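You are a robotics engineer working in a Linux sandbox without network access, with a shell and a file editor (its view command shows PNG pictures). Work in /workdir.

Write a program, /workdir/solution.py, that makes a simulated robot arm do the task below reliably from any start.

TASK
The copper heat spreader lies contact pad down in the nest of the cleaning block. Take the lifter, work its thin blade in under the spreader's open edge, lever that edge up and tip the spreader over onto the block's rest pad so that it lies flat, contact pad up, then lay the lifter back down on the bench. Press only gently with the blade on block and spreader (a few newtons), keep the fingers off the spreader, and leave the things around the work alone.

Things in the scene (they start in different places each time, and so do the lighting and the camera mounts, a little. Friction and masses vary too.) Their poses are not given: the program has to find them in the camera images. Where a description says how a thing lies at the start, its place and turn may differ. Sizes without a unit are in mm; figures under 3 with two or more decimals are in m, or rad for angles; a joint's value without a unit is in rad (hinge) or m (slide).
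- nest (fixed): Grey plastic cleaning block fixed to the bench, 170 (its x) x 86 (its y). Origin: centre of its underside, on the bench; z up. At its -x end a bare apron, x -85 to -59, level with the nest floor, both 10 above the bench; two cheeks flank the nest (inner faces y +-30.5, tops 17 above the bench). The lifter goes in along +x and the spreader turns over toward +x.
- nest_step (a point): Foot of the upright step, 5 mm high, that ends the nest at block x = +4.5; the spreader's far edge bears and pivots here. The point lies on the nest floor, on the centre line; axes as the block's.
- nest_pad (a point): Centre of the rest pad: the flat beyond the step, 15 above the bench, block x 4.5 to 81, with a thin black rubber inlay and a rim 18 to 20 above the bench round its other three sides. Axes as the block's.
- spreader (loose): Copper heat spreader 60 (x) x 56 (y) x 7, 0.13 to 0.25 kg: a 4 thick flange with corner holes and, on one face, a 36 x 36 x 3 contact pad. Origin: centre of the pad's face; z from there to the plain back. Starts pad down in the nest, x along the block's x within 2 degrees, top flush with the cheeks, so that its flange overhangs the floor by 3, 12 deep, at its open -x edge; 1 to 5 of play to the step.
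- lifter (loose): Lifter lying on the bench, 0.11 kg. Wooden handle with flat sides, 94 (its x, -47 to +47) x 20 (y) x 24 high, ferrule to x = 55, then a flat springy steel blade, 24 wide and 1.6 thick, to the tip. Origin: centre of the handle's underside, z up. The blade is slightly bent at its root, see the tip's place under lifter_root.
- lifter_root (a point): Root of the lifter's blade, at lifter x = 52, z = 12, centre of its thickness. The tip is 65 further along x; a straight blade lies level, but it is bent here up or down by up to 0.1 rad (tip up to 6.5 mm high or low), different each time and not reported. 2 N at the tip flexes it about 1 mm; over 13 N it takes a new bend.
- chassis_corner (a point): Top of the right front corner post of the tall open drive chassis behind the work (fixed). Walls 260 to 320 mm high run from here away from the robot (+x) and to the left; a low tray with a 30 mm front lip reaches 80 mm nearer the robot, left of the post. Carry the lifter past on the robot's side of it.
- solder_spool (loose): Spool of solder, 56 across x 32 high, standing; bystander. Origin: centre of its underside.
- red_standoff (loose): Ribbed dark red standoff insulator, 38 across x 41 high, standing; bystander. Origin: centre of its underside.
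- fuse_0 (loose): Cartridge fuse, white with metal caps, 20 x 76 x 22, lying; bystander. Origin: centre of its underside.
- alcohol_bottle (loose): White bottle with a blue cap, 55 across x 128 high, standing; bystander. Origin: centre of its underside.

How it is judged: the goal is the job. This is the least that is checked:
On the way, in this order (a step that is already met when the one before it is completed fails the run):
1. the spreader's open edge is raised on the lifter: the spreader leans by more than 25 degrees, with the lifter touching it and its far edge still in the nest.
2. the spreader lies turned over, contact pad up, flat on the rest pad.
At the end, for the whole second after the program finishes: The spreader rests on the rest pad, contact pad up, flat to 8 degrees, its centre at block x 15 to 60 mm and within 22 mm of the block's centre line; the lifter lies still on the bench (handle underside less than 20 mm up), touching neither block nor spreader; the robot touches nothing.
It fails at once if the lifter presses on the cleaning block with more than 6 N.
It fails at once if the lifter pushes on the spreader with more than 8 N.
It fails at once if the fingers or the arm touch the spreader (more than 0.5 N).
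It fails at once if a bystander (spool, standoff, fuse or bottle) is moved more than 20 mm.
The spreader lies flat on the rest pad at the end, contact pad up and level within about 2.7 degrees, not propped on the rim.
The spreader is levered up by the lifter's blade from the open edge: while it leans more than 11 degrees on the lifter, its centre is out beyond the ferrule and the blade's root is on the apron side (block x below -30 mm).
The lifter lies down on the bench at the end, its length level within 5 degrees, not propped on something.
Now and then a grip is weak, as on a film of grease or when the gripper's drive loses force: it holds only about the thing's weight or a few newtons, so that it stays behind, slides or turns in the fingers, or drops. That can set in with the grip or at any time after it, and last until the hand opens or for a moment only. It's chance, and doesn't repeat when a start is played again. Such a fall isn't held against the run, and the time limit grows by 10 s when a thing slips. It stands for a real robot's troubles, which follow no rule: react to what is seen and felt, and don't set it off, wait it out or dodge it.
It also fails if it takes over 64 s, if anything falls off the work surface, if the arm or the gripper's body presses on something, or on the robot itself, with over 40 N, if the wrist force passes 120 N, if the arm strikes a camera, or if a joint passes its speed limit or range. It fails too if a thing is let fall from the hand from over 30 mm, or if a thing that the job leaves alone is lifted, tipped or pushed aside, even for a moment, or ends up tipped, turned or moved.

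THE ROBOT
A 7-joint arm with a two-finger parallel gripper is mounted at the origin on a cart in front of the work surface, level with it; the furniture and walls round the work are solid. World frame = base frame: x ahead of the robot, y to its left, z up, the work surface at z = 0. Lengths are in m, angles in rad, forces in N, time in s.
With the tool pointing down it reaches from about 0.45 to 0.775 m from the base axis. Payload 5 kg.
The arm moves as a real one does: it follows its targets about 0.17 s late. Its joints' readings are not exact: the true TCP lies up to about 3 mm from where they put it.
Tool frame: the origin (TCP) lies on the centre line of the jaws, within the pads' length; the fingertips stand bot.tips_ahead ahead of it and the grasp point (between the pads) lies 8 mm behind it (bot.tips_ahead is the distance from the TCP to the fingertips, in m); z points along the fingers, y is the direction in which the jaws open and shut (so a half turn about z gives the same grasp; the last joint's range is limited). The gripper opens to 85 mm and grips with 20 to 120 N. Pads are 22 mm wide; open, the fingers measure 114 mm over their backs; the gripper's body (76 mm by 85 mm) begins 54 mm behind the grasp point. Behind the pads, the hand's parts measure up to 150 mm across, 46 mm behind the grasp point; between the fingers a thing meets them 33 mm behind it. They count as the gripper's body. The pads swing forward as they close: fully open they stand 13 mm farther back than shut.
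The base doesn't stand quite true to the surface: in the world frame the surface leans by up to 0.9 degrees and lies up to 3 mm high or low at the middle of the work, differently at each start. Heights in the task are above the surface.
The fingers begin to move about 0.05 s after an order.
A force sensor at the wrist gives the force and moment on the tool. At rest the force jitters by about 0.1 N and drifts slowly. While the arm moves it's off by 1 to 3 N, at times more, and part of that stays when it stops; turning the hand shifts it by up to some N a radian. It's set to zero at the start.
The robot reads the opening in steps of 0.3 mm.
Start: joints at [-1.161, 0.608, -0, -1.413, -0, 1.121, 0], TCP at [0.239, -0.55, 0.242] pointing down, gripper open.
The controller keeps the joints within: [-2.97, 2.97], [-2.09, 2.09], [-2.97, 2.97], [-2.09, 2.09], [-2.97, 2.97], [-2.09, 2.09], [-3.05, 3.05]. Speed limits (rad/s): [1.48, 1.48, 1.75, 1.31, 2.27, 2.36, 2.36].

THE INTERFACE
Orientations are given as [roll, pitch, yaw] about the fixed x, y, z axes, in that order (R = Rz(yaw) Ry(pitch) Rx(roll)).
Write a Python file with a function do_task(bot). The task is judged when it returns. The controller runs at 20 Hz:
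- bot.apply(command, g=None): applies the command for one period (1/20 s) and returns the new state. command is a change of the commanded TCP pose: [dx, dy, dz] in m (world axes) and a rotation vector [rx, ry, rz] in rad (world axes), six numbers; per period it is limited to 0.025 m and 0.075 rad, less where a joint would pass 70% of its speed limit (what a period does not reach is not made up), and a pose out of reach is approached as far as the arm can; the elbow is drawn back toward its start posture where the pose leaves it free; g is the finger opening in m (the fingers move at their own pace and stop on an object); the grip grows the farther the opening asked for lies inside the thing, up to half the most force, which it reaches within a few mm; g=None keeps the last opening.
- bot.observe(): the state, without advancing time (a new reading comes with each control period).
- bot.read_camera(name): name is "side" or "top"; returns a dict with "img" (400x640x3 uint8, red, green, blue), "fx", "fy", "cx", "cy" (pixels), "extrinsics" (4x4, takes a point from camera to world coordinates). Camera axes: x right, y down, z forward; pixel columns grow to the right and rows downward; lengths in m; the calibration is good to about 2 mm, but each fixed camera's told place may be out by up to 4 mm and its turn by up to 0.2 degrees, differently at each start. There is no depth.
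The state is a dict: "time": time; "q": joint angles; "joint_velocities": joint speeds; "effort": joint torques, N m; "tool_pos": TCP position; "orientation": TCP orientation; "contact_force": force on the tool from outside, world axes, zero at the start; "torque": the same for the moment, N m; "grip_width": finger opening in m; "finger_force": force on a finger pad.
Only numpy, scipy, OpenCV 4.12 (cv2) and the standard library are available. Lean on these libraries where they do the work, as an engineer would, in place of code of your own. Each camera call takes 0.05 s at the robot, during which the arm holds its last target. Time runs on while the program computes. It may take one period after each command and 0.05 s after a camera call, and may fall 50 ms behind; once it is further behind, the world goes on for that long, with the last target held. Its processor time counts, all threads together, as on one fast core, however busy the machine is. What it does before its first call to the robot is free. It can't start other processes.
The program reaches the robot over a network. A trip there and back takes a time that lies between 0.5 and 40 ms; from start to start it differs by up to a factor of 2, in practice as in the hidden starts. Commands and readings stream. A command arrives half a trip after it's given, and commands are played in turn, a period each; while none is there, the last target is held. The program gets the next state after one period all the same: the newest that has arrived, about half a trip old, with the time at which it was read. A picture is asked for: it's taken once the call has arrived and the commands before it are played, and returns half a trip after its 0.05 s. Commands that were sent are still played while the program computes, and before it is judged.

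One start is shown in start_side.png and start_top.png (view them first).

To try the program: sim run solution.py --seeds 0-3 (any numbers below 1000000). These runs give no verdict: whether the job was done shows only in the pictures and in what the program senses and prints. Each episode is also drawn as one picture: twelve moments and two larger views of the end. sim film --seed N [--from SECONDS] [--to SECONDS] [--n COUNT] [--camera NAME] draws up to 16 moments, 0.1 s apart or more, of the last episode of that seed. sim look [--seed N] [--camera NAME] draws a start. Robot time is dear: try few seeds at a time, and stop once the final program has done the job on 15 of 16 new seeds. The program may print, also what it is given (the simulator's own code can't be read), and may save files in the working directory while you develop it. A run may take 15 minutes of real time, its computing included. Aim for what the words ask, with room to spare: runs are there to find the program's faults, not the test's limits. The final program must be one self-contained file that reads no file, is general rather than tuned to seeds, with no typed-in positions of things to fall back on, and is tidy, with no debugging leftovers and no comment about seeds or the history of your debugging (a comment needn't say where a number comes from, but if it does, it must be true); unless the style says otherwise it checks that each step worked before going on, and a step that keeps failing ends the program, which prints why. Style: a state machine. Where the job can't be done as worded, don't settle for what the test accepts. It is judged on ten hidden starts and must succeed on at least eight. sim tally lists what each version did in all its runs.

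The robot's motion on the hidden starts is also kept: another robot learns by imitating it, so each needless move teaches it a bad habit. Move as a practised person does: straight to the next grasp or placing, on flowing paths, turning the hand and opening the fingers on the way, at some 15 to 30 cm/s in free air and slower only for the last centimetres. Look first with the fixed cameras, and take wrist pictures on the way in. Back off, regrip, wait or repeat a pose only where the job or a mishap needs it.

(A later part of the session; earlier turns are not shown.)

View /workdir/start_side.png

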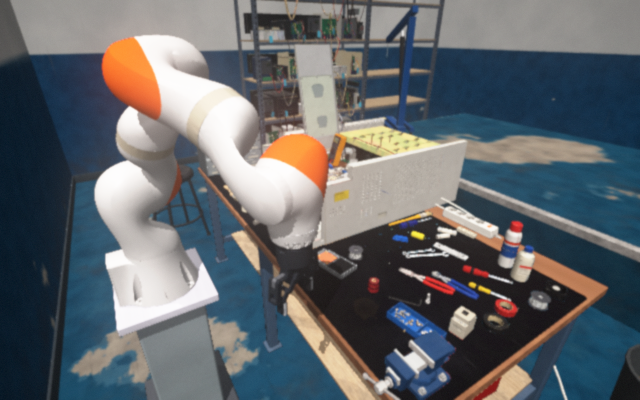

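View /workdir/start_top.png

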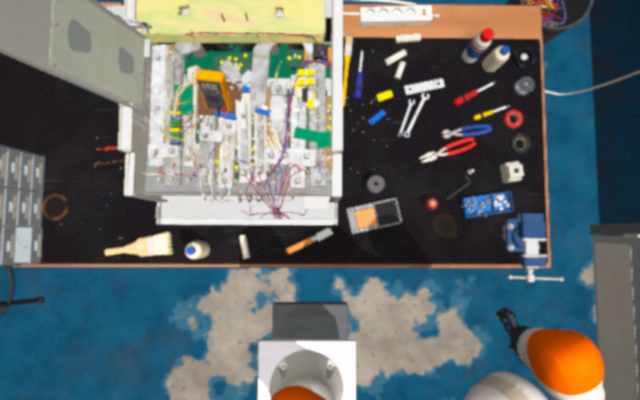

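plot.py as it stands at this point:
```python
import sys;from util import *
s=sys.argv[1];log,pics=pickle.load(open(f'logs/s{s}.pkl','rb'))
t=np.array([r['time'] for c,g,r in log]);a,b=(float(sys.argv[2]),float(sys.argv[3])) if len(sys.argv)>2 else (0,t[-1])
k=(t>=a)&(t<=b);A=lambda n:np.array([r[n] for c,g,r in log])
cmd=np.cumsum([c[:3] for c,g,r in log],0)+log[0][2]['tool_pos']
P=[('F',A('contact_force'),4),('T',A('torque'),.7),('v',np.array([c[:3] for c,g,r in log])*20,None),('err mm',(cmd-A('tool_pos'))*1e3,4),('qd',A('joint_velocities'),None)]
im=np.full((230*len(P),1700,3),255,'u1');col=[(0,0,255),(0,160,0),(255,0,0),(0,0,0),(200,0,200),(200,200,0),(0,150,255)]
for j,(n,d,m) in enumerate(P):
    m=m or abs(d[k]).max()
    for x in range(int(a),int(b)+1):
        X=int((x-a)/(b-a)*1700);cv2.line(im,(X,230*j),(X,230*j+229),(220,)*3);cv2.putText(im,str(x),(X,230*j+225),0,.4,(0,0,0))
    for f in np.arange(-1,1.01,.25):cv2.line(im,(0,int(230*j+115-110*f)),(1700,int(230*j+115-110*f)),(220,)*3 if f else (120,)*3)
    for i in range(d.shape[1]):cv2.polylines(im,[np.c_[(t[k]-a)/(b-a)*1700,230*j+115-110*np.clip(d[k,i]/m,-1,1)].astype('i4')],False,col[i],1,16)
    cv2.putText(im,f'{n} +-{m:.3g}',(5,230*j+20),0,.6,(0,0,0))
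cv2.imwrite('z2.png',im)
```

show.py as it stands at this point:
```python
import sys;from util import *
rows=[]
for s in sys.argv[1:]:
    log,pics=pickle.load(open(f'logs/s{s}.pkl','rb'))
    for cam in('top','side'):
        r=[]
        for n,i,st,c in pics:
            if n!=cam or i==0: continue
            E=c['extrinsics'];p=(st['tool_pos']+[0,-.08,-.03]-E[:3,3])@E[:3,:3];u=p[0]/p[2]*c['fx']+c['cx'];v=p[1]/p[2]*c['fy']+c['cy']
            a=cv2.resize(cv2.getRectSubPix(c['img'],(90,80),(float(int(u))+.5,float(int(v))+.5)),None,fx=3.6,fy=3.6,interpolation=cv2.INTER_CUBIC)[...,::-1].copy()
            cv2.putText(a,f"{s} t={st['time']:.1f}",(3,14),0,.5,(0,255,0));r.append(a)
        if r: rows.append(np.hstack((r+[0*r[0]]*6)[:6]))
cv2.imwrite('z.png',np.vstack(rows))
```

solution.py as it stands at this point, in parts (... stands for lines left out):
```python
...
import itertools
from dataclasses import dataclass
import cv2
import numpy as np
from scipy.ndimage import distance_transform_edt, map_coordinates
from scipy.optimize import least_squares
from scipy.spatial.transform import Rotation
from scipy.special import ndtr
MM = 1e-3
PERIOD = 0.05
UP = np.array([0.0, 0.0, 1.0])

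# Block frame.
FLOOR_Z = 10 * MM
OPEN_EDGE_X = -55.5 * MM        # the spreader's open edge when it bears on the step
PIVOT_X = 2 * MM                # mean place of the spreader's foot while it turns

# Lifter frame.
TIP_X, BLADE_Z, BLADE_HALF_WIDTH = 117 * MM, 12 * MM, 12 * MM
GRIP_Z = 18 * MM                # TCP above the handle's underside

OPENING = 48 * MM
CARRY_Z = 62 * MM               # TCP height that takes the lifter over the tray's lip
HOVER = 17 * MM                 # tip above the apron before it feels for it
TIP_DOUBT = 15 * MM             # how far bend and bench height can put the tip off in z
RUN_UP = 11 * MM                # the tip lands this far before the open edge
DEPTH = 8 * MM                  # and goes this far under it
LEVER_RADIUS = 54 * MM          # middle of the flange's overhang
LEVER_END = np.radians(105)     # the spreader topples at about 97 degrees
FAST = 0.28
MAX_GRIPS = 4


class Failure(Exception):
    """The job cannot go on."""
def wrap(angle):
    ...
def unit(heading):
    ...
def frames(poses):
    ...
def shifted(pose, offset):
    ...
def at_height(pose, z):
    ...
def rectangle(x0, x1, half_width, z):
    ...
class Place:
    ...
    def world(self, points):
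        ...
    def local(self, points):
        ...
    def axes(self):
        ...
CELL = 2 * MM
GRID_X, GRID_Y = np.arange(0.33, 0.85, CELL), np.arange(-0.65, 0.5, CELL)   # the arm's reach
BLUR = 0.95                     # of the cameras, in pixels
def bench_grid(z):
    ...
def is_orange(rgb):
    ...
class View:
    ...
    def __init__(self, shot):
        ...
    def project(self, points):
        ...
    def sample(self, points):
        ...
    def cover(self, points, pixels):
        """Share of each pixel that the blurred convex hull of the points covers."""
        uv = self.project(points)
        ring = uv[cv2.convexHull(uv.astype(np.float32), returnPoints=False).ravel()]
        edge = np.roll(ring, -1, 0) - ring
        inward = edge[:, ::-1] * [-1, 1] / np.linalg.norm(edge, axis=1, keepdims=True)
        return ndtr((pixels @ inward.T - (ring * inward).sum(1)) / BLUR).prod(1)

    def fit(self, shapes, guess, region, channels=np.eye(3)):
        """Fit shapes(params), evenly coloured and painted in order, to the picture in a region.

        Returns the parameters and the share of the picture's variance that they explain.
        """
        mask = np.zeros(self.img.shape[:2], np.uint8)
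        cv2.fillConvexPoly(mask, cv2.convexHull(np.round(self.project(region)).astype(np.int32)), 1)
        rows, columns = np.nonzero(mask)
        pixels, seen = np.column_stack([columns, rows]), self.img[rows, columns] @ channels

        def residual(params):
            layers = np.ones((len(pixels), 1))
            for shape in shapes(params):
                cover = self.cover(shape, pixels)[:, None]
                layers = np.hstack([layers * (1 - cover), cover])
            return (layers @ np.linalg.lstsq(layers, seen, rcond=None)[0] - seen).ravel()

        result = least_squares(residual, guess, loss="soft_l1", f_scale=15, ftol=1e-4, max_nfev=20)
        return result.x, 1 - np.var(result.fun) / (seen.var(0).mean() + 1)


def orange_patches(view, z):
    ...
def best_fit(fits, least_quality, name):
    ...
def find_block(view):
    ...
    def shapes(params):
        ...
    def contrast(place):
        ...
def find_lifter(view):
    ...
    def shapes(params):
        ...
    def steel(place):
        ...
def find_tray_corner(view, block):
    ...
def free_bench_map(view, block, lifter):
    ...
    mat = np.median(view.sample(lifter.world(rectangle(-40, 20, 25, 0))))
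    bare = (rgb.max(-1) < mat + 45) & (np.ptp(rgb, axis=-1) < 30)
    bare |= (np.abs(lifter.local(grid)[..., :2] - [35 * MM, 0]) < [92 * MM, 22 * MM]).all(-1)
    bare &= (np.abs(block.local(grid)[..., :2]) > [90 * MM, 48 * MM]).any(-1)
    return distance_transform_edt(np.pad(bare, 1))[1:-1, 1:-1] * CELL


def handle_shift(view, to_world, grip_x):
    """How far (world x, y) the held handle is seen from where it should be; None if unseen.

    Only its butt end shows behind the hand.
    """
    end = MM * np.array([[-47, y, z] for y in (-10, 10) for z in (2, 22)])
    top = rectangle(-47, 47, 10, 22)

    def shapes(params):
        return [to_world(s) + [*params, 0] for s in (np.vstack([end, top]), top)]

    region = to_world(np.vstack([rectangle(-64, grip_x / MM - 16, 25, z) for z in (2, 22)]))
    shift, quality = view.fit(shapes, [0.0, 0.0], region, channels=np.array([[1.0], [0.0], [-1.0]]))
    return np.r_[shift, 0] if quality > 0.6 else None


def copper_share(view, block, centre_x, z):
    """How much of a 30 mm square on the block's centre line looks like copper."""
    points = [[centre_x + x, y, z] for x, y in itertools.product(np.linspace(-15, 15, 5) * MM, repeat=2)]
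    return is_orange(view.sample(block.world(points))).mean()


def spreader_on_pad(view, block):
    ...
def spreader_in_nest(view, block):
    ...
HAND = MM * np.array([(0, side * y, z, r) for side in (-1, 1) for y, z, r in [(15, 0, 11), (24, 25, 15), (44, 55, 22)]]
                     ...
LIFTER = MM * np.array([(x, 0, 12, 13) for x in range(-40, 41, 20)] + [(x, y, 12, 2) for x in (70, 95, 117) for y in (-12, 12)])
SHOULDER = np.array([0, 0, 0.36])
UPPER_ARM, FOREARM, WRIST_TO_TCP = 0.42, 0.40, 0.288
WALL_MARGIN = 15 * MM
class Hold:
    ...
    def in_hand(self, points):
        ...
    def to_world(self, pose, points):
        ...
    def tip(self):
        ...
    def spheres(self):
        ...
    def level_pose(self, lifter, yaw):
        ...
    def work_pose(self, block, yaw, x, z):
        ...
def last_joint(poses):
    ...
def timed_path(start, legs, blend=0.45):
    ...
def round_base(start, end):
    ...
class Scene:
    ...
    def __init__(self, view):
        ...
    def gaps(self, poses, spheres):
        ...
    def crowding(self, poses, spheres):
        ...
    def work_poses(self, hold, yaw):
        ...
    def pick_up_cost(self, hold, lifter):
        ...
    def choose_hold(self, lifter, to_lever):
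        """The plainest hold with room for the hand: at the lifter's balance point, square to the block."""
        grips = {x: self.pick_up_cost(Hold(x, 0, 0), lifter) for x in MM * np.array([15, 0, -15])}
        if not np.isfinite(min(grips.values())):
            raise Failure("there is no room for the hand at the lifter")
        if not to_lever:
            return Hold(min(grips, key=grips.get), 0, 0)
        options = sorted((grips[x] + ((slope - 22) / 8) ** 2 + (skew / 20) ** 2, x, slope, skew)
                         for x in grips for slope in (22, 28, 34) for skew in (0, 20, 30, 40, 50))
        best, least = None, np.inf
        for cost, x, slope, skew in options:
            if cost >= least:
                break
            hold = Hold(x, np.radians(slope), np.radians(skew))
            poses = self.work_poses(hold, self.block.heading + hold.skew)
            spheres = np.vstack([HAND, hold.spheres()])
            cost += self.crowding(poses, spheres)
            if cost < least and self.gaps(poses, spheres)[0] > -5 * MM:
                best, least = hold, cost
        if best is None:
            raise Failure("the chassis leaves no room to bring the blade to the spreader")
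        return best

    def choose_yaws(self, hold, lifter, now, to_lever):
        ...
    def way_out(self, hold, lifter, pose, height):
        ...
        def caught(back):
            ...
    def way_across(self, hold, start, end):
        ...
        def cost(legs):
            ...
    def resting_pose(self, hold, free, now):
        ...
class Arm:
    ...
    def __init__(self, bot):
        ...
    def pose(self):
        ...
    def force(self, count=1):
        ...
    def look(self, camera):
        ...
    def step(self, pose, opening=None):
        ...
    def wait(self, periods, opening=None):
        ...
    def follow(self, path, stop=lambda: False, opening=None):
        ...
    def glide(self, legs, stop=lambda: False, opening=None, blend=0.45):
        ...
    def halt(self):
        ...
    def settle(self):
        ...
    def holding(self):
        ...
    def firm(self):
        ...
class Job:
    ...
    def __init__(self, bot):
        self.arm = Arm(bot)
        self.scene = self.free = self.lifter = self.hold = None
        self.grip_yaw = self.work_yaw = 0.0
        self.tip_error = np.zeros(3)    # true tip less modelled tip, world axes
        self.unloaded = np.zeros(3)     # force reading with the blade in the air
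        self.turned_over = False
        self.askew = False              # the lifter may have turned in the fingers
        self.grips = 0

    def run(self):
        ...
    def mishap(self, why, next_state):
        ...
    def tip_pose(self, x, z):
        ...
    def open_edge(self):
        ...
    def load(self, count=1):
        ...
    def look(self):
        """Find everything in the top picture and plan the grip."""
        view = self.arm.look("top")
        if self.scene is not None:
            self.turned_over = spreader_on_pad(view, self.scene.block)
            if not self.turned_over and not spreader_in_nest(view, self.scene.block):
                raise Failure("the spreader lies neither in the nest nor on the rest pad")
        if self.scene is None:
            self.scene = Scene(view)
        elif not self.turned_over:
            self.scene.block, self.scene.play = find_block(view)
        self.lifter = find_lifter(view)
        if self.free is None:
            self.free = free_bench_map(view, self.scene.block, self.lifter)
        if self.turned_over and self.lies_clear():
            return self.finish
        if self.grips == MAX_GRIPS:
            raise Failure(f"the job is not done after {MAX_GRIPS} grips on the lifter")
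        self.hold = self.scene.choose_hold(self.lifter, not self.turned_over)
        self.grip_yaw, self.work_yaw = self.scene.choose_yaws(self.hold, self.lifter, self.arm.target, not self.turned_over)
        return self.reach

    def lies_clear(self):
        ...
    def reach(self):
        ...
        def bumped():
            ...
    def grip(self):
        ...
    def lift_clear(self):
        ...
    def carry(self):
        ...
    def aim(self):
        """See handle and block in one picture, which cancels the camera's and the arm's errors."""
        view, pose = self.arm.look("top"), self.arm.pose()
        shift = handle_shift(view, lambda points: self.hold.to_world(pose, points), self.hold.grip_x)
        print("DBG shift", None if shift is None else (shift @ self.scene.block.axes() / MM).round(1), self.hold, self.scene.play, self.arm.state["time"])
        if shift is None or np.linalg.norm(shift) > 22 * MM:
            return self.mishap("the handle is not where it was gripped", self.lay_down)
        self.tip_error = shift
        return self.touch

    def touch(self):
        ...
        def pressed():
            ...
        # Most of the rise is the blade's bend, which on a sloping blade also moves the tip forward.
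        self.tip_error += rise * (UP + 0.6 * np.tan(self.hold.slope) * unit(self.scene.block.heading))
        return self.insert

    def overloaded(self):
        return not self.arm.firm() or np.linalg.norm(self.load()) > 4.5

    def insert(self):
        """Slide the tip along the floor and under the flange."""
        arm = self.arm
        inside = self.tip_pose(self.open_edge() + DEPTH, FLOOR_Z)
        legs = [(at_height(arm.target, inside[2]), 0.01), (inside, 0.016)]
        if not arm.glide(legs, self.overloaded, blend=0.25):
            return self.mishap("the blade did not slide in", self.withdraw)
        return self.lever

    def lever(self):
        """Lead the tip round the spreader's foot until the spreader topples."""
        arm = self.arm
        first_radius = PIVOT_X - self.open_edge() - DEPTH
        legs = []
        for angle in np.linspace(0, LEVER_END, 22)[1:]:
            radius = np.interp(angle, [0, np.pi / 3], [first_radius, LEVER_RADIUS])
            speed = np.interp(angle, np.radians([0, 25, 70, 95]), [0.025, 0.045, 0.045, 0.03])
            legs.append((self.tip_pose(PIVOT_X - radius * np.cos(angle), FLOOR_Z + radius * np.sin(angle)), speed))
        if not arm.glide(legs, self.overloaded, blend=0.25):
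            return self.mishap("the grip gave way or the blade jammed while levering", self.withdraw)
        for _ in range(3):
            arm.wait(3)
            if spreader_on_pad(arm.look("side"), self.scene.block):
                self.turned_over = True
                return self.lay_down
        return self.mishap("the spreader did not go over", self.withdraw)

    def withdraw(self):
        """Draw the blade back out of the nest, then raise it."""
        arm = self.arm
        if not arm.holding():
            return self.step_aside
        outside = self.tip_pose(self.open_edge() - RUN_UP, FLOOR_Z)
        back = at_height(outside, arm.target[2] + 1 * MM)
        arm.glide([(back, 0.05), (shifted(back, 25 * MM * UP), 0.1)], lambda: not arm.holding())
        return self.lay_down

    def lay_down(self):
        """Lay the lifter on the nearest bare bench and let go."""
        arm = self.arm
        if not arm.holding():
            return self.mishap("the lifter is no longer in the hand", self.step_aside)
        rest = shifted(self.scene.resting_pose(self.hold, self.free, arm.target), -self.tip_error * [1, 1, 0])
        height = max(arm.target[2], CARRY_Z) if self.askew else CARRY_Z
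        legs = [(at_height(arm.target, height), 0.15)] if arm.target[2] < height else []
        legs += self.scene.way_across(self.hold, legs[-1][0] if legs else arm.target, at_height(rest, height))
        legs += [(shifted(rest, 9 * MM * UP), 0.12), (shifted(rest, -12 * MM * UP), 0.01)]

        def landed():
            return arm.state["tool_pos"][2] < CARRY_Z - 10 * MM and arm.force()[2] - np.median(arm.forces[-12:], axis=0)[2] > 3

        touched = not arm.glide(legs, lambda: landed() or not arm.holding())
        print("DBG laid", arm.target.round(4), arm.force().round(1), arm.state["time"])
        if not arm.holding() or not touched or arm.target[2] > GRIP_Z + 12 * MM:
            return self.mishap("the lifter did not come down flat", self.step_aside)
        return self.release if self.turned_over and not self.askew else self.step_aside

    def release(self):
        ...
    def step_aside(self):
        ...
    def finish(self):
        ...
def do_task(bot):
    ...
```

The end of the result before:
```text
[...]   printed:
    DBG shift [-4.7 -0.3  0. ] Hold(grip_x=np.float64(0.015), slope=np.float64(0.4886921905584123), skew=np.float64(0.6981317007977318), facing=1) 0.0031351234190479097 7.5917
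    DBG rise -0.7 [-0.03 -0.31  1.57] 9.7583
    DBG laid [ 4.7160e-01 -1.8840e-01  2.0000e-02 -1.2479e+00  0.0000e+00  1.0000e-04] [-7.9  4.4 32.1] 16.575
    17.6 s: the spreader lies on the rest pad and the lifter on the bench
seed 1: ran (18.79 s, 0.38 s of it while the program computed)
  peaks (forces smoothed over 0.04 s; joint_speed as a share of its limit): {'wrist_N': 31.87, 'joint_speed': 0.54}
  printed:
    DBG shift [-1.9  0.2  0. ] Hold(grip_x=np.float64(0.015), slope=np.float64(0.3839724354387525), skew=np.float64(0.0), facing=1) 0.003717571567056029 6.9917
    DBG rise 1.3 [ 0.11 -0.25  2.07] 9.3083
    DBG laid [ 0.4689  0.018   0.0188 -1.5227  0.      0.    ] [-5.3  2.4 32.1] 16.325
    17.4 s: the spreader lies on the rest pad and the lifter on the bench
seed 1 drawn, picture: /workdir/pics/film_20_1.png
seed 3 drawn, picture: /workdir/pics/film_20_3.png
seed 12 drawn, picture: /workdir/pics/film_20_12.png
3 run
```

```bash
cd /workdir; python3 show.py 3 12 1; python3 plot.py 3 6 30; cp z2.png z3.png; python3 plot.py 12 6 18; python3 - <<'E'
import pickle,numpy as np
np.set_printoptions(precision=3,suppress=True,linewidth=200)
log,_=pickle.load(open('logs/s3.pkl','rb'))
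for c,g,r in log:
    if 10.8<r['time']<13: print(round(r['time'],2),r['tool_pos']*1e3,r['contact_force'],r['torque'],r['grip_width'],round(r['finger_force'],1))
E
```

View /workdir/z3.png

View /workdir/z2.png

View /workdir/z.png

```text
10.82 [ 474.104 -268.386   47.783] [-0.5    0.615 -0.472] [-0.379 -0.076 -0.021] 0.018333000000000002 58.8
10.88 [ 474.276 -269.151   47.781] [-0.212  0.302 -0.511] [-0.385 -0.08  -0.02 ] 0.018333000000000002 58.8
10.93 [ 474.437 -269.942   47.783] [-0.435  0.437 -0.248] [-0.363 -0.071 -0.013] 0.018333000000000002 58.8
10.97 [ 474.594 -270.723   47.775] [-0.055  0.368 -0.538] [-0.382 -0.083 -0.01 ] 0.018333000000000002 58.8
11.03 [ 474.766 -271.508   47.787] [-0.313  0.372 -0.423] [-0.364 -0.069  0.002] 0.018333000000000002 58.8
11.07 [ 474.936 -272.281   47.78 ] [-0.233  0.661 -0.862] [-0.367 -0.089 -0.003] 0.018333000000000002 58.8
11.12 [ 475.1   -273.064   47.788] [ 0.     0.776 -0.841] [-0.353 -0.095 -0.013] 0.018333000000000002 58.8
11.18 [ 475.259 -273.849   47.786] [-0.155  0.591 -0.769] [-0.349 -0.095 -0.02 ] 0.018333000000000002 58.8
11.22 [ 475.422 -274.622   47.78 ] [-0.297  0.537 -0.301] [-0.356 -0.078 -0.002] 0.018333000000000002 58.8
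11.28 [ 475.582 -275.378   47.783] [-0.286  0.485 -0.95 ] [-0.366 -0.079 -0.008] 0.018333000000000002 58.8
11.32 [ 475.728 -276.077   47.783] [-0.362  0.284 -1.033] [-0.357 -0.095 -0.009] 0.018333000000000002 58.8
11.38 [ 475.839 -276.643   47.775] [-0.087  0.55  -0.587] [-0.358 -0.108 -0.021] 0.018333000000000002 58.8
11.43 [ 475.933 -277.068   47.778] [-0.263  0.305 -0.768] [-0.374 -0.081  0.002] 0.018333000000000002 58.8
11.47 [ 475.974 -277.307   47.79 ] [-0.548  1.337 -0.778] [-0.162 -0.041 -0.013] 0.018333000000000002 58.7
11.53 [ 475.995 -277.42    47.878] [-0.465  1.735 -0.768] [-0.079 -0.058 -0.005] 0.018333000000000002 58.7
11.57 [ 476.017 -277.497   48.132] [-0.594  1.748 -0.984] [-0.105 -0.073 -0.012] 0.018333000000000002 58.7
11.62 [ 476.026 -277.596   48.633] [-0.125  1.037 -1.964] [-0.259 -0.105 -0.016] 0.018333000000000002 58.6
11.68 [ 476.043 -277.725   49.424] [-0.192 -0.135 -2.56 ] [-0.422 -0.123  0.006] 0.018333000000000002 58.6
11.72 [ 476.062 -277.844   50.486] [-0.094  0.524 -2.754] [-0.32  -0.094 -0.011] 0.018333000000000002 58.6
11.78 [ 476.053 -277.907   51.738] [-0.575  0.914 -2.707] [-0.15  -0.036 -0.02 ] 0.018333000000000002 58.6
11.82 [ 476.073 -278.014   53.15 ] [-0.481  1.63  -2.976] [-0.043 -0.022 -0.003] 0.018333000000000002 58.6
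11.88 [ 476.102 -278.142   54.668] [-0.245  2.461 -2.57 ] [ 0.105  0.006 -0.02 ] 0.018333000000000002 58.6
11.93 [ 476.138 -278.332   56.275] [-0.35   3.232 -2.324] [ 0.253  0.061 -0.027] 0.018333000000000002 58.7
11.97 [ 476.19  -278.582   57.973] [-0.686  3.92  -2.703] [ 0.431  0.086 -0.019] 0.018333000000000002 58.7
12.03 [ 476.247 -278.887   59.737] [-0.98   4.453 -2.316] [ 0.654  0.135 -0.037] 0.018333000000000002 58.7
12.07 [ 476.322 -279.255   61.552] [-1.294  5.232 -1.688] [ 0.893  0.206 -0.017] 0.018333000000000002 58.7
12.12 [ 476.414 -279.47    62.582] [-1.317  5.947  0.47 ] [ 1.095  0.268 -0.036] 0.018333000000000002 58.7
12.18 [ 476.379 -279.274   62.064] [-0.93   4.778 -1.265] [ 0.693  0.158 -0.026] 0.018333000000000002 58.7
12.22 [ 476.26  -278.978   61.25 ] [-1.028  3.598 -1.716] [ 0.405  0.07  -0.04 ] 0.018333000000000002 58.7
12.28 [ 476.179 -278.72    60.649] [-0.358  2.273 -1.953] [ 0.093 -0.035 -0.024] 0.018333000000000002 58.7
12.32 [ 476.118 -278.47    60.257] [ 0.105 -0.204 -2.501] [-0.433 -0.098 -0.016] 0.018333000000000002 58.8
12.38 [ 476.024 -277.877   60.043] [-0.11  -0.301 -2.406] [-0.471 -0.122 -0.028] 0.018333000000000002 58.8
12.43 [ 475.764 -276.922   59.929] [ 0.01  -0.626 -2.637] [-0.463 -0.101 -0.015] 0.018333000000000002 58.8
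12.47 [ 475.519 -275.66    59.928] [-0.251 -0.777 -2.547] [-0.485 -0.111 -0.015] 0.018333000000000002 58.8
12.53 [ 475.202 -274.011   59.976] [-0.136 -0.585 -1.996] [-0.47  -0.109 -0.007] 0.018333000000000002 58.8
12.57 [ 474.812 -272.071   60.057] [ 0.247 -0.059 -2.46 ] [-0.458 -0.103 -0.009] 0.018333000000000002 58.8
12.62 [ 474.38  -269.985   60.224] [ 0.061 -0.578 -2.502] [-0.456 -0.092 -0.009] 0.018333000000000002 58.8
12.68 [ 473.937 -267.824   60.567] [ 0.097  0.122 -2.446] [-0.451 -0.106 -0.006] 0.018333000000000002 58.8
12.72 [ 473.509 -265.764   61.265] [ 0.255  0.405 -1.718] [-0.508 -0.122 -0.017] 0.018333000000000002 58.9
12.78 [ 473.138 -263.938   62.514] [ 0.006 -0.048 -2.036] [-0.494 -0.117  0.005] 0.018333000000000002 58.9
12.82 [ 472.791 -262.391   64.425] [-0.291  0.038 -2.197] [-0.473 -0.102  0.009] 0.018333000000000002 58.9
12.88 [ 472.58  -261.279   67.015] [-0.143  0.12  -1.982] [-0.485 -0.094  0.009] 0.018333000000000002 58.9
12.93 [ 472.449 -260.52    70.153] [ 0.698  0.266 -2.315] [-0.491 -0.112 -0.015] 0.018333000000000002 58.9
12.97 [ 472.366 -260.008   73.506] [ 0.383  0.431 -1.63 ] [-0.481 -0.102  0.008] 0.018333000000000002 58.9
```

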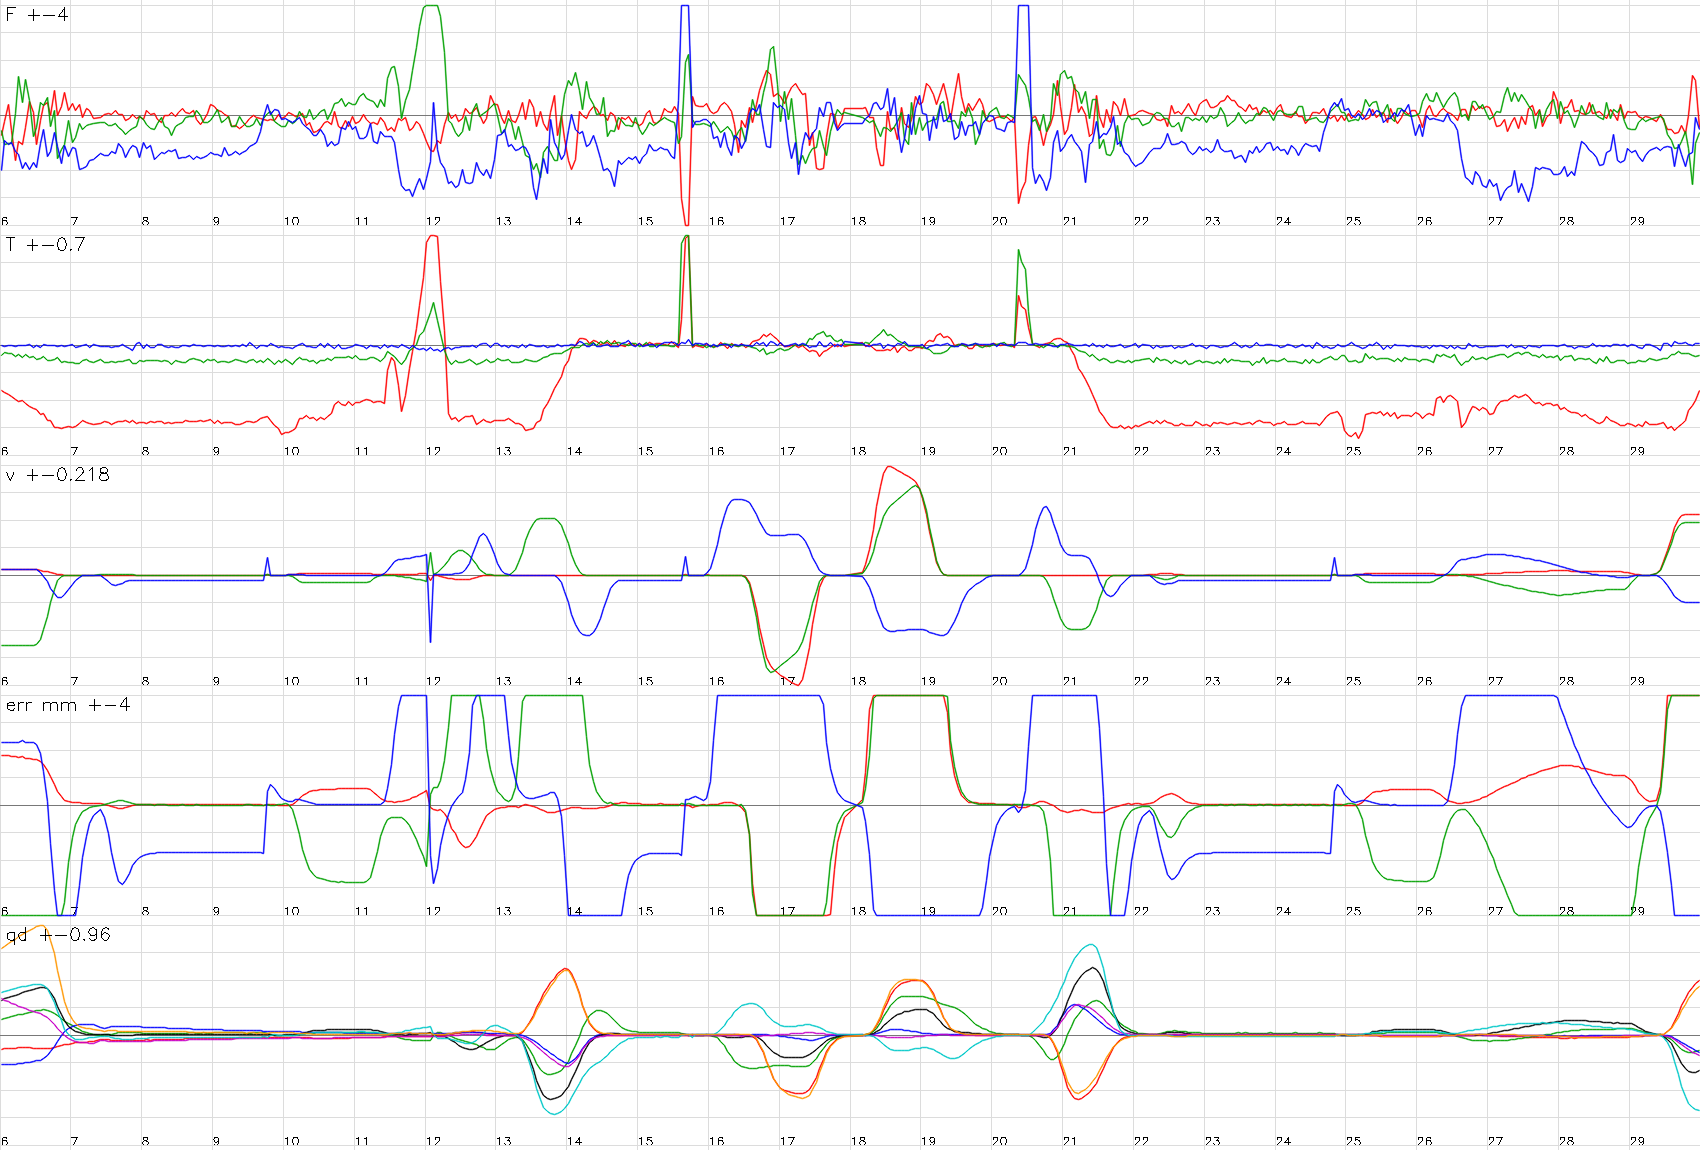

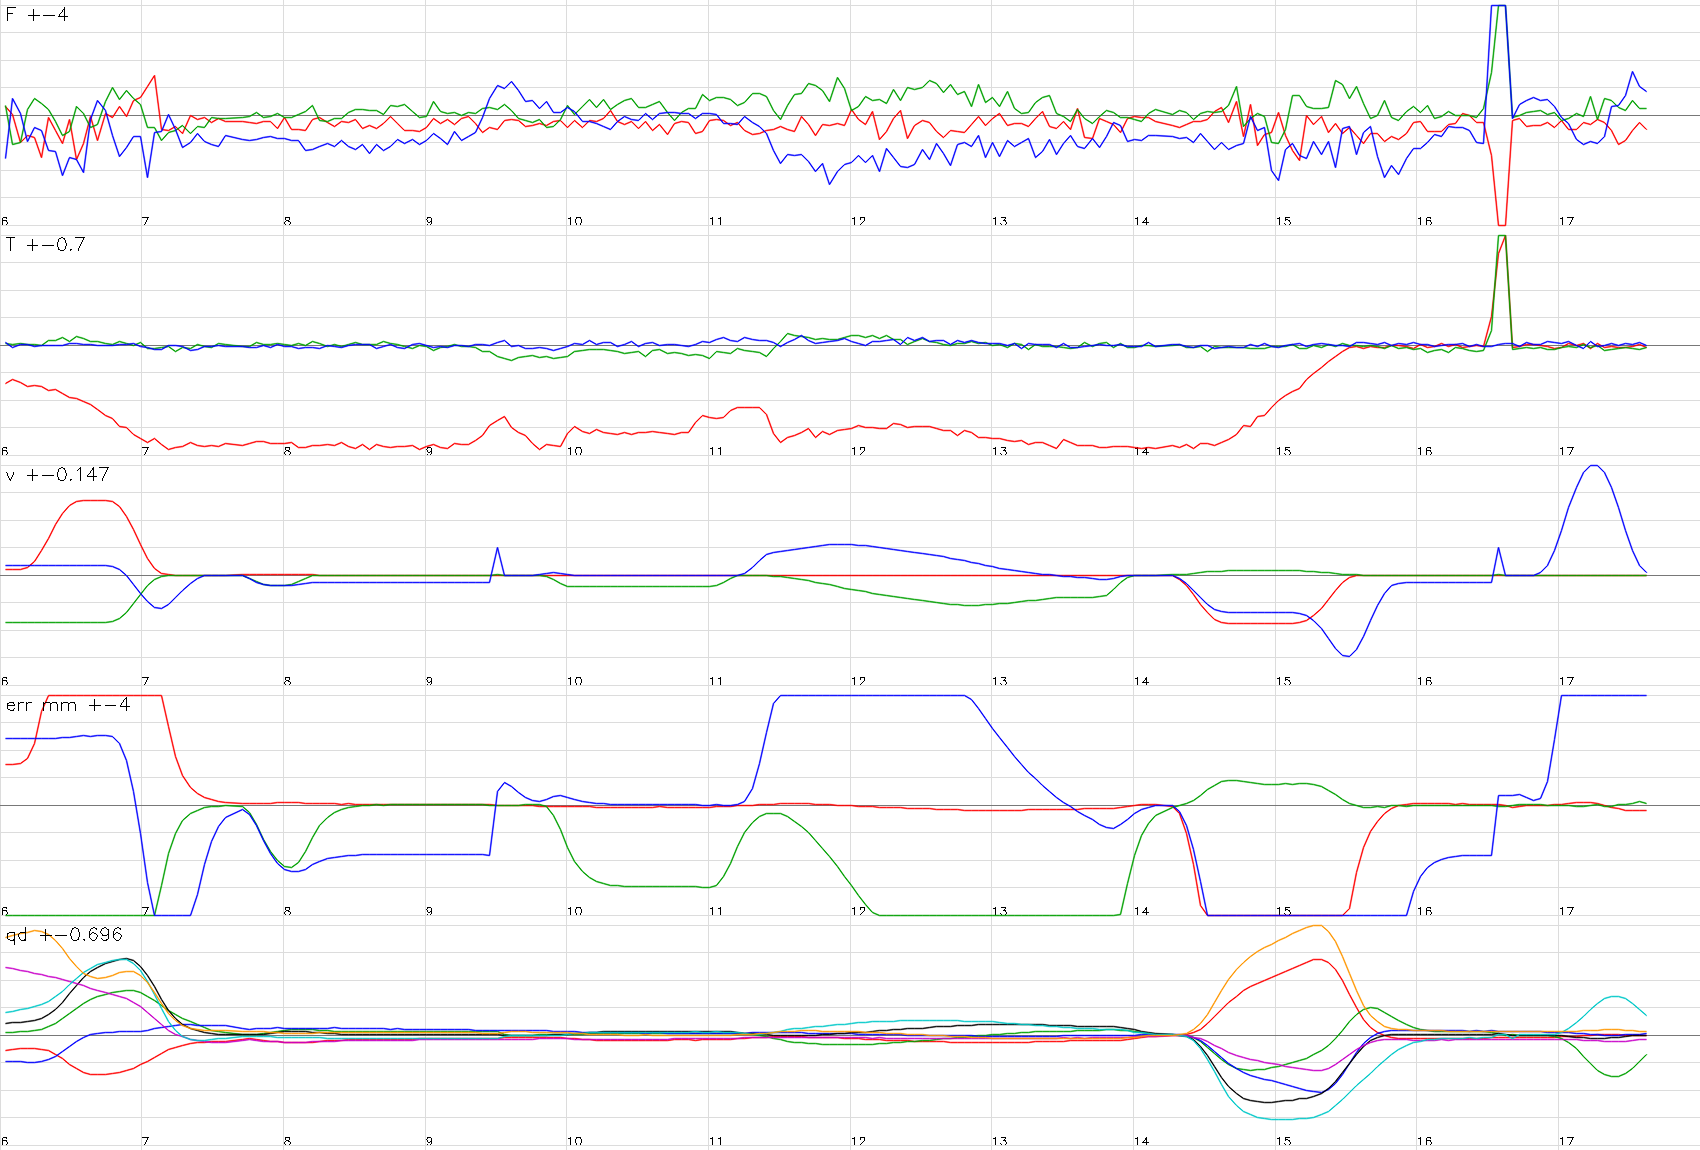

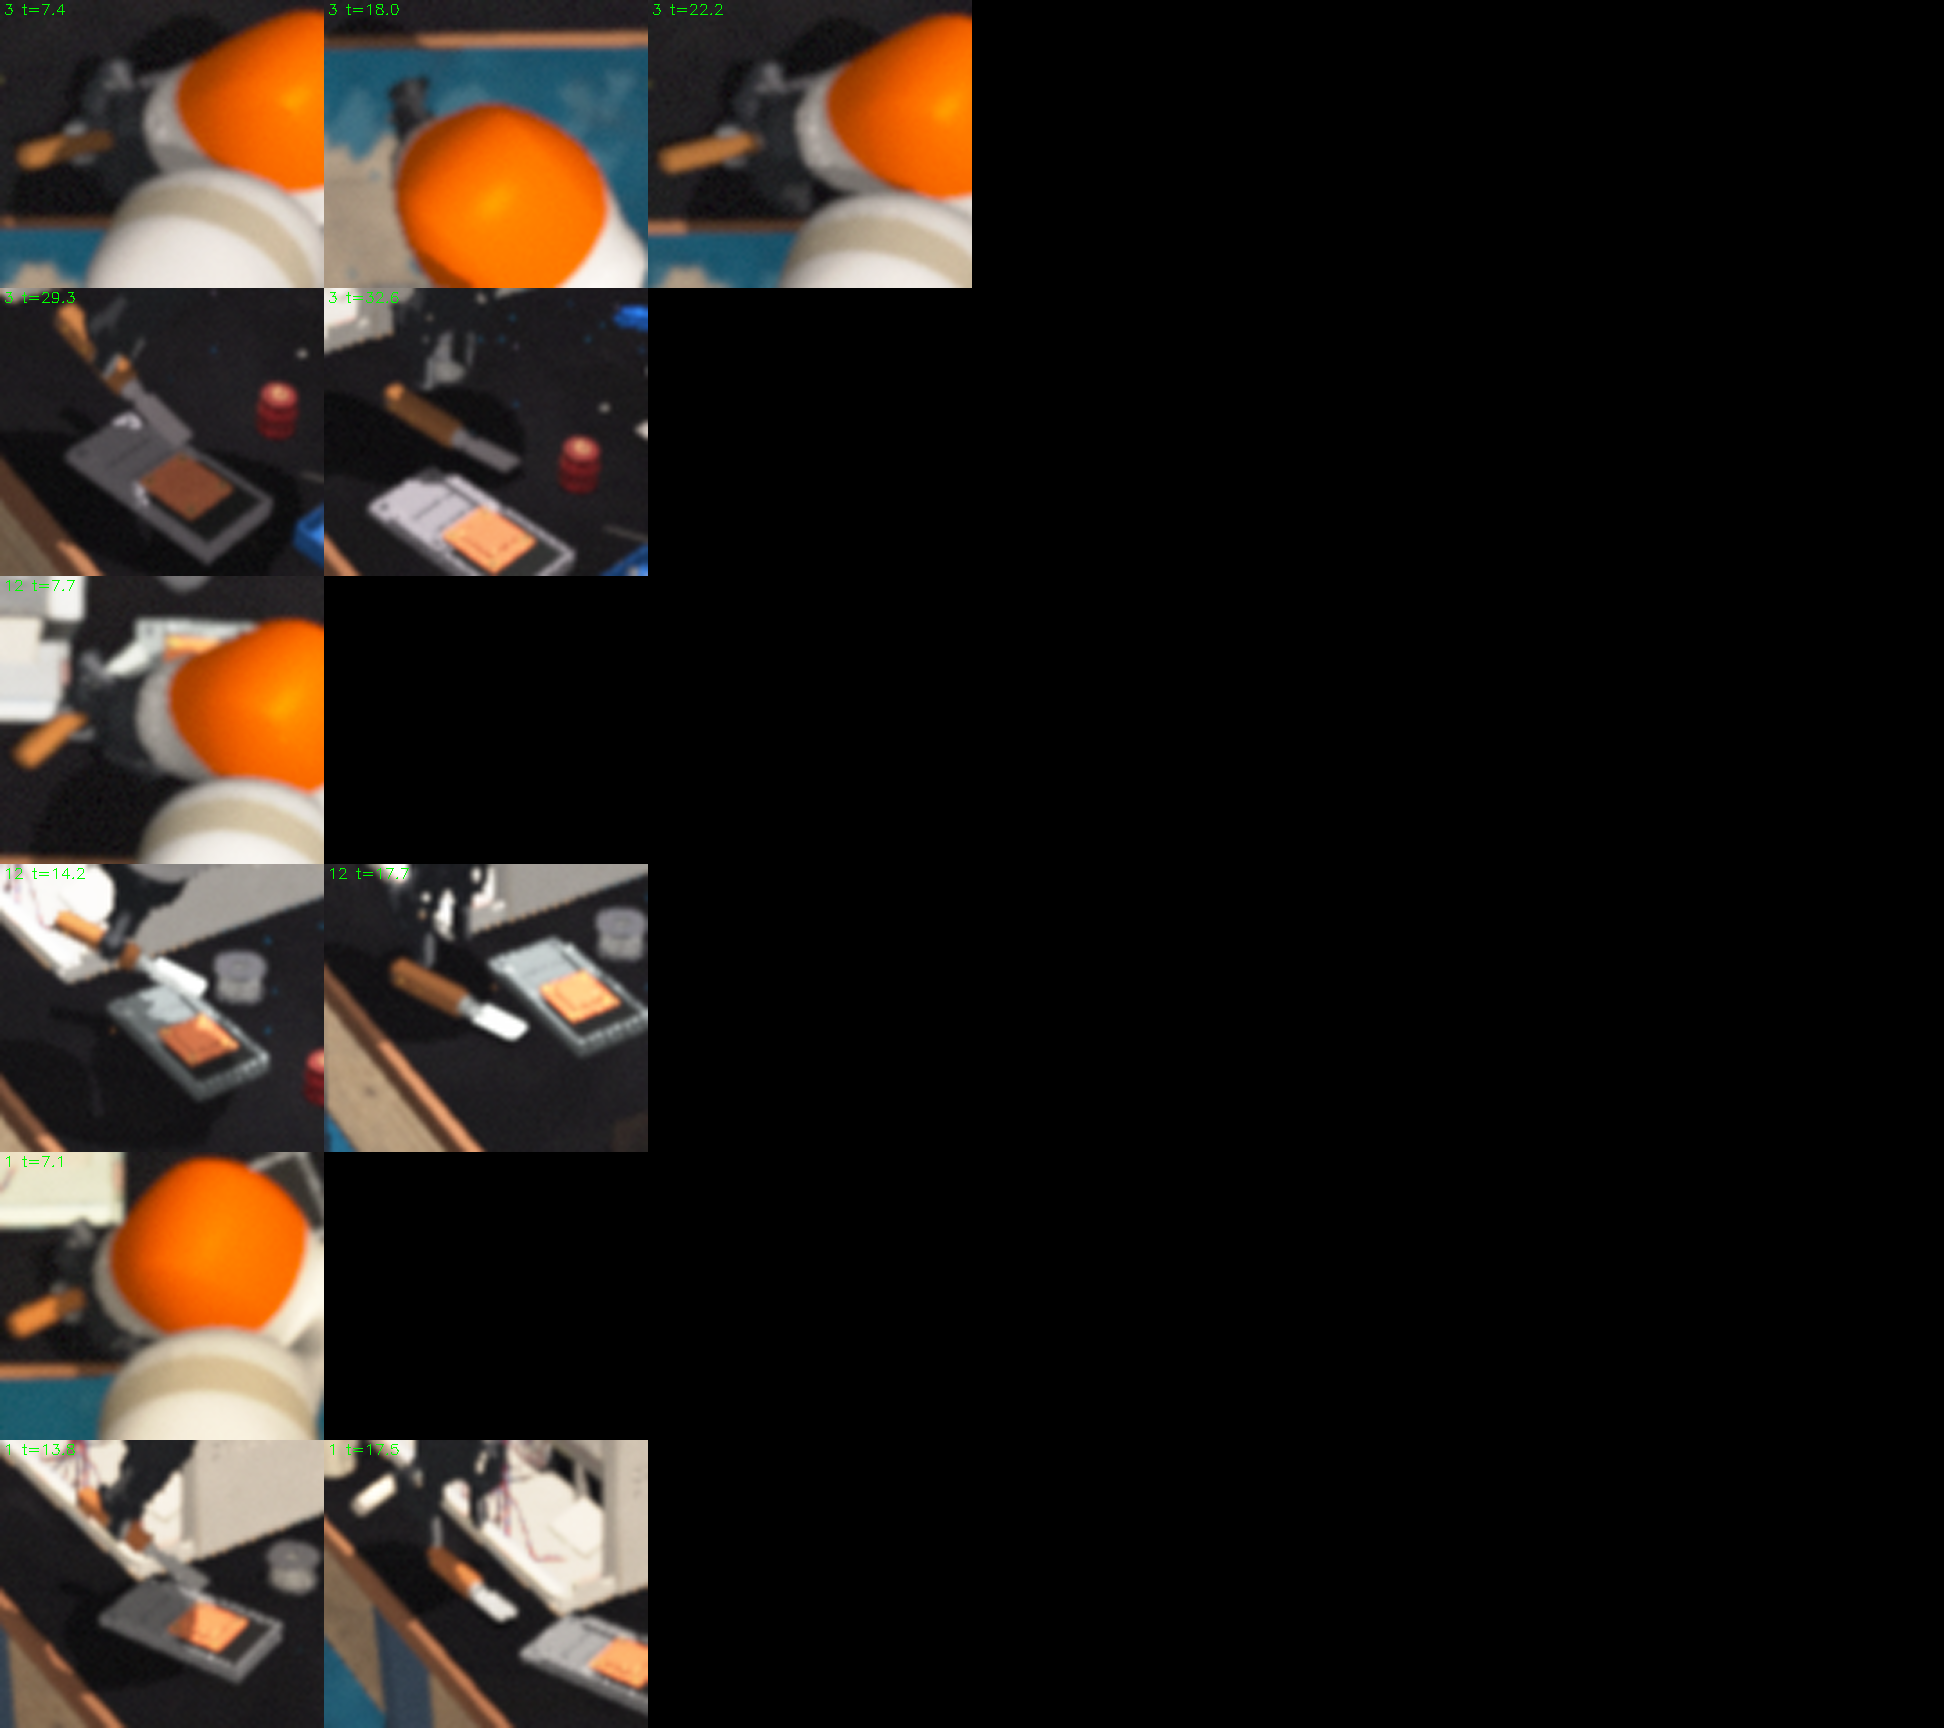

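```bash
cd /workdir; for s in 1 3 12; do cp logs/s$s.pkl logs/sa$s.pkl; done; python3 - <<'E'
t=open('solution.py').read()
def rep(a,b):
    global t
    assert t.count(a)==1,a
    t=t.replace(a,b)
def between(a,b,new):
    global t
    i=t.index(a);j=t.index(b,i);t=t[:i]+new+t[j:]
between("def handle_shift","def copper_share",'''def handle_shift(view, backdrop, to_world):
    """How far the held handle is seen from where it should be, and the share of it that matched.

    Only its butt end shows behind the hand, often partly in shadow, so only the outline is
    matched. Places that were already orange in the backdrop picture count for nothing.
    """
    def warmth(rgb):
        return rgb[..., 0] - rgb[..., 2]

    butt, ahead = to_world(MM * np.array([[-47, 0, 12], [-15, 0, 12]]))
    span = np.arange(-75, 76) * MM
    grid = butt + np.stack(np.meshgrid(span, span, 0, indexing="ij"), -1)[:, :, 0]
    wood = np.clip(warmth(view.sample(grid)) / 35 - 1, -1, 1)
    wood[(warmth(backdrop.sample(grid)) > 35) | ((grid - ahead) @ ((ahead - butt) * [1, 1, 0]) > 0)] = 0
    reach = 20
    inner = grid[reach:-reach, reach:-reach]
    body = to_world(np.vstack([rectangle(-48, 47, 11, z) for z in (2, 22)]))
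    outline = view.cover(body, view.project(inner).reshape(-1, 2)).reshape(inner.shape[:2]).astype(np.float32)
    score = cv2.matchTemplate(wood, outline, cv2.TM_CCORR)
    score -= 0.1 * np.hypot(*(np.indices(score.shape) - reach)) ** 2        # a small shift is likelier
    best = np.unravel_index(score.argmax(), score.shape)
    return np.r_[np.array(best) - reach, 0] * MM, score.max() / (32 * 20)


''')
rep("def fit(self, shapes, guess, region, channels=np.eye(3)):","def fit(self, shapes, guess, region):")
rep("self.img[rows, columns] @ channels","self.img[rows, columns]")
between("        shift = handle_shift(","        return self.touch",'''        shift, match = handle_shift(view, self.backdrop, lambda points: self.hold.to_world(pose, points))
        print("DBG shift", (shift @ self.scene.block.axes() / MM).round(1), round(match, 2), self.hold.grip_x, np.degrees([self.hold.slope, self.hold.skew]), "play", round(self.scene.play / MM, 1), self.arm.state["time"])
        if match < 0.1 or np.abs(shift).max() > 18 * MM:
            return self.mishap("the handle is not where it was gripped", self.lay_down)
        self.tip_error = shift
''')
rep('''        view = self.arm.look("top")
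        if self.scene is not''','''        view = self.backdrop = self.arm.look("top")
        if self.scene is not''')
rep("self.scene = self.free = self.lifter = self.hold = None","self.scene = self.backdrop = self.free = self.lifter = self.hold = None")
rep("((slope - 22) / 8)","((slope - 26) / 6)");rep("(22, 28, 34)","(26, 30, 34)")
rep("""PIVOT_X = 2 * MM                # mean place of the spreader's foot while it turns
""","""STEP_X = 4.5 * MM
""")
rep("""DEPTH = 8 * MM                  # and goes this far under it
LEVER_RADIUS = 54 * MM          # middle of the flange's overhang
""","""DEPTH = 7 * MM                  # and goes this far under it, of the 12 mm that the flange overhangs
LEVER_RADIUS = 54 * MM          # from the spreader's foot to the middle of that overhang
""")
between("    def insert(self)","        if not arm.glide(legs, self.overloaded, blend=0.25):\n            return self.mishap(\"the grip gave way or",'''    def insert(self):
        """Slide the tip along the floor and under the flange, which nudges the spreader to the step.

        The wrist moment steps up when the sloping blade meets the flange; that shows where the tip is.
        """
        arm = self.arm
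        forward, across, _ = self.scene.block.axes().T
        start = self.tip_pose(self.open_edge() - RUN_UP, FLOOR_Z)
        meeting = RUN_UP + 1.2 * MM / np.tan(self.hold.slope)       # 1.2 mm: the gap less the blade
        travel = RUN_UP + self.scene.play + DEPTH
        sent, goal, met, sliding = 0.0, travel + 3 * MM, False, []
        while sent < goal:
            sent = min(sent + 0.7 * MM, goal)
            arm.step(shifted(start, sent * forward))
            if self.overloaded():
                arm.halt()
                return self.mishap("the blade did not slide in", self.withdraw)
            gone = (arm.state["tool_pos"] - start[:3]) @ forward
            if gone > 1.5 * MM and not met:
                sliding.append(arm.state["torque"] @ across)
                met = len(sliding) > 6 and min(sliding[-2:]) > np.median(sliding[-12:-3]) + 0.035
                if met:
                    goal = travel + 0.75 * (gone - 1.2 * MM - meeting)
                    print("DBG met", round((gone - 1.2 * MM - meeting) / MM, 1), "over", round((sent - goal) / MM, 1))
        self.tip_error -= (goal - travel if met else 1.5 * MM) * forward
        return self.lever

    def lever(self):
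        """Lead the tip round the spreader's foot until the spreader topples."""
        arm = self.arm
        legs = []
        for angle in np.linspace(0, LEVER_END, 22)[1:]:
            foot = STEP_X - 4 * MM * np.sin(angle)                  # the flange is 4 mm thick
            radius = np.interp(angle, [0, 0.2], [STEP_X - OPEN_EDGE_X - DEPTH, LEVER_RADIUS])
            speed = np.interp(angle, np.radians([0, 25, 70, 95]), [0.025, 0.045, 0.045, 0.03])
            legs.append((self.tip_pose(foot - radius * np.cos(angle), FLOOR_Z + radius * np.sin(angle)), speed))
''')
rep("np.linalg.norm(self.load()) > 4.5","np.linalg.norm(self.load()) > 4")
rep("(shifted(rest, 9 * MM * UP), 0.12), (shifted(rest, -12 * MM * UP), 0.01)","(shifted(rest, 7 * MM * UP), 0.1), (shifted(rest, -12 * MM * UP), 0.008)")
rep("arm.target.round(4), arm.force().round(1)","(arm.target[:3] / MM).round(1), arm.force().round(1)")
open('solution.py','w').write(t)
E
cat > aimt.py <<'E'
import pickle,sys
from solution import *
for s,gx,sk in(('a1',15,0),('a3',15,0),('a12',15,40),('e0',15,0),('e6',15,0)):
    log,pics=pickle.load(open(f'logs/s{s}.pkl','rb'));bg=View(pics[0][3]);b,_=find_block(bg)
    for n,i,st,c in pics[1:]:
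        A=Rotation.from_euler('xyz',st['orientation']).as_matrix()*[1,-1,-1]
        if n!='top' or A[2,2]>.98: continue
        h=Hold(gx*MM,0,0,1 if A[:,0]@unit(b.heading)>0 else -1)
        sh,m=handle_shift(View(c),bg,lambda p:st['tool_pos']+h.in_hand(p)@A.T)
        print(s,st['time'],(sh@b.axes()*1e3).round(1),m)
E
python3 aimt.py
```

```text
a1 7.0583 [-1.3 -0.5  0. ] 1.0395561
a3 7.375 [ 6.9 -1.4  0. ] 0.7111225
a3 22.1833 [-1.2 -0.8  0. ] 0.995869
a12 7.6583 [-3.  -1.1  0. ] 1.2126392
e0 12.675 [-2.3  2.8  0. ] 1.0689132
e0 17.2583 [-3.3  2.7  0. ] 1.0640668
e0 25.3 [-2.3  2.8  0. ] 1.0558248
e6 12.6 [0.2 2.  0. ] 0.7398597
e6 17.8167 [0.2 2.  0. ] 0.72824967
e6 25.8583 [1.1 0.9 0. ] 0.8931184
```

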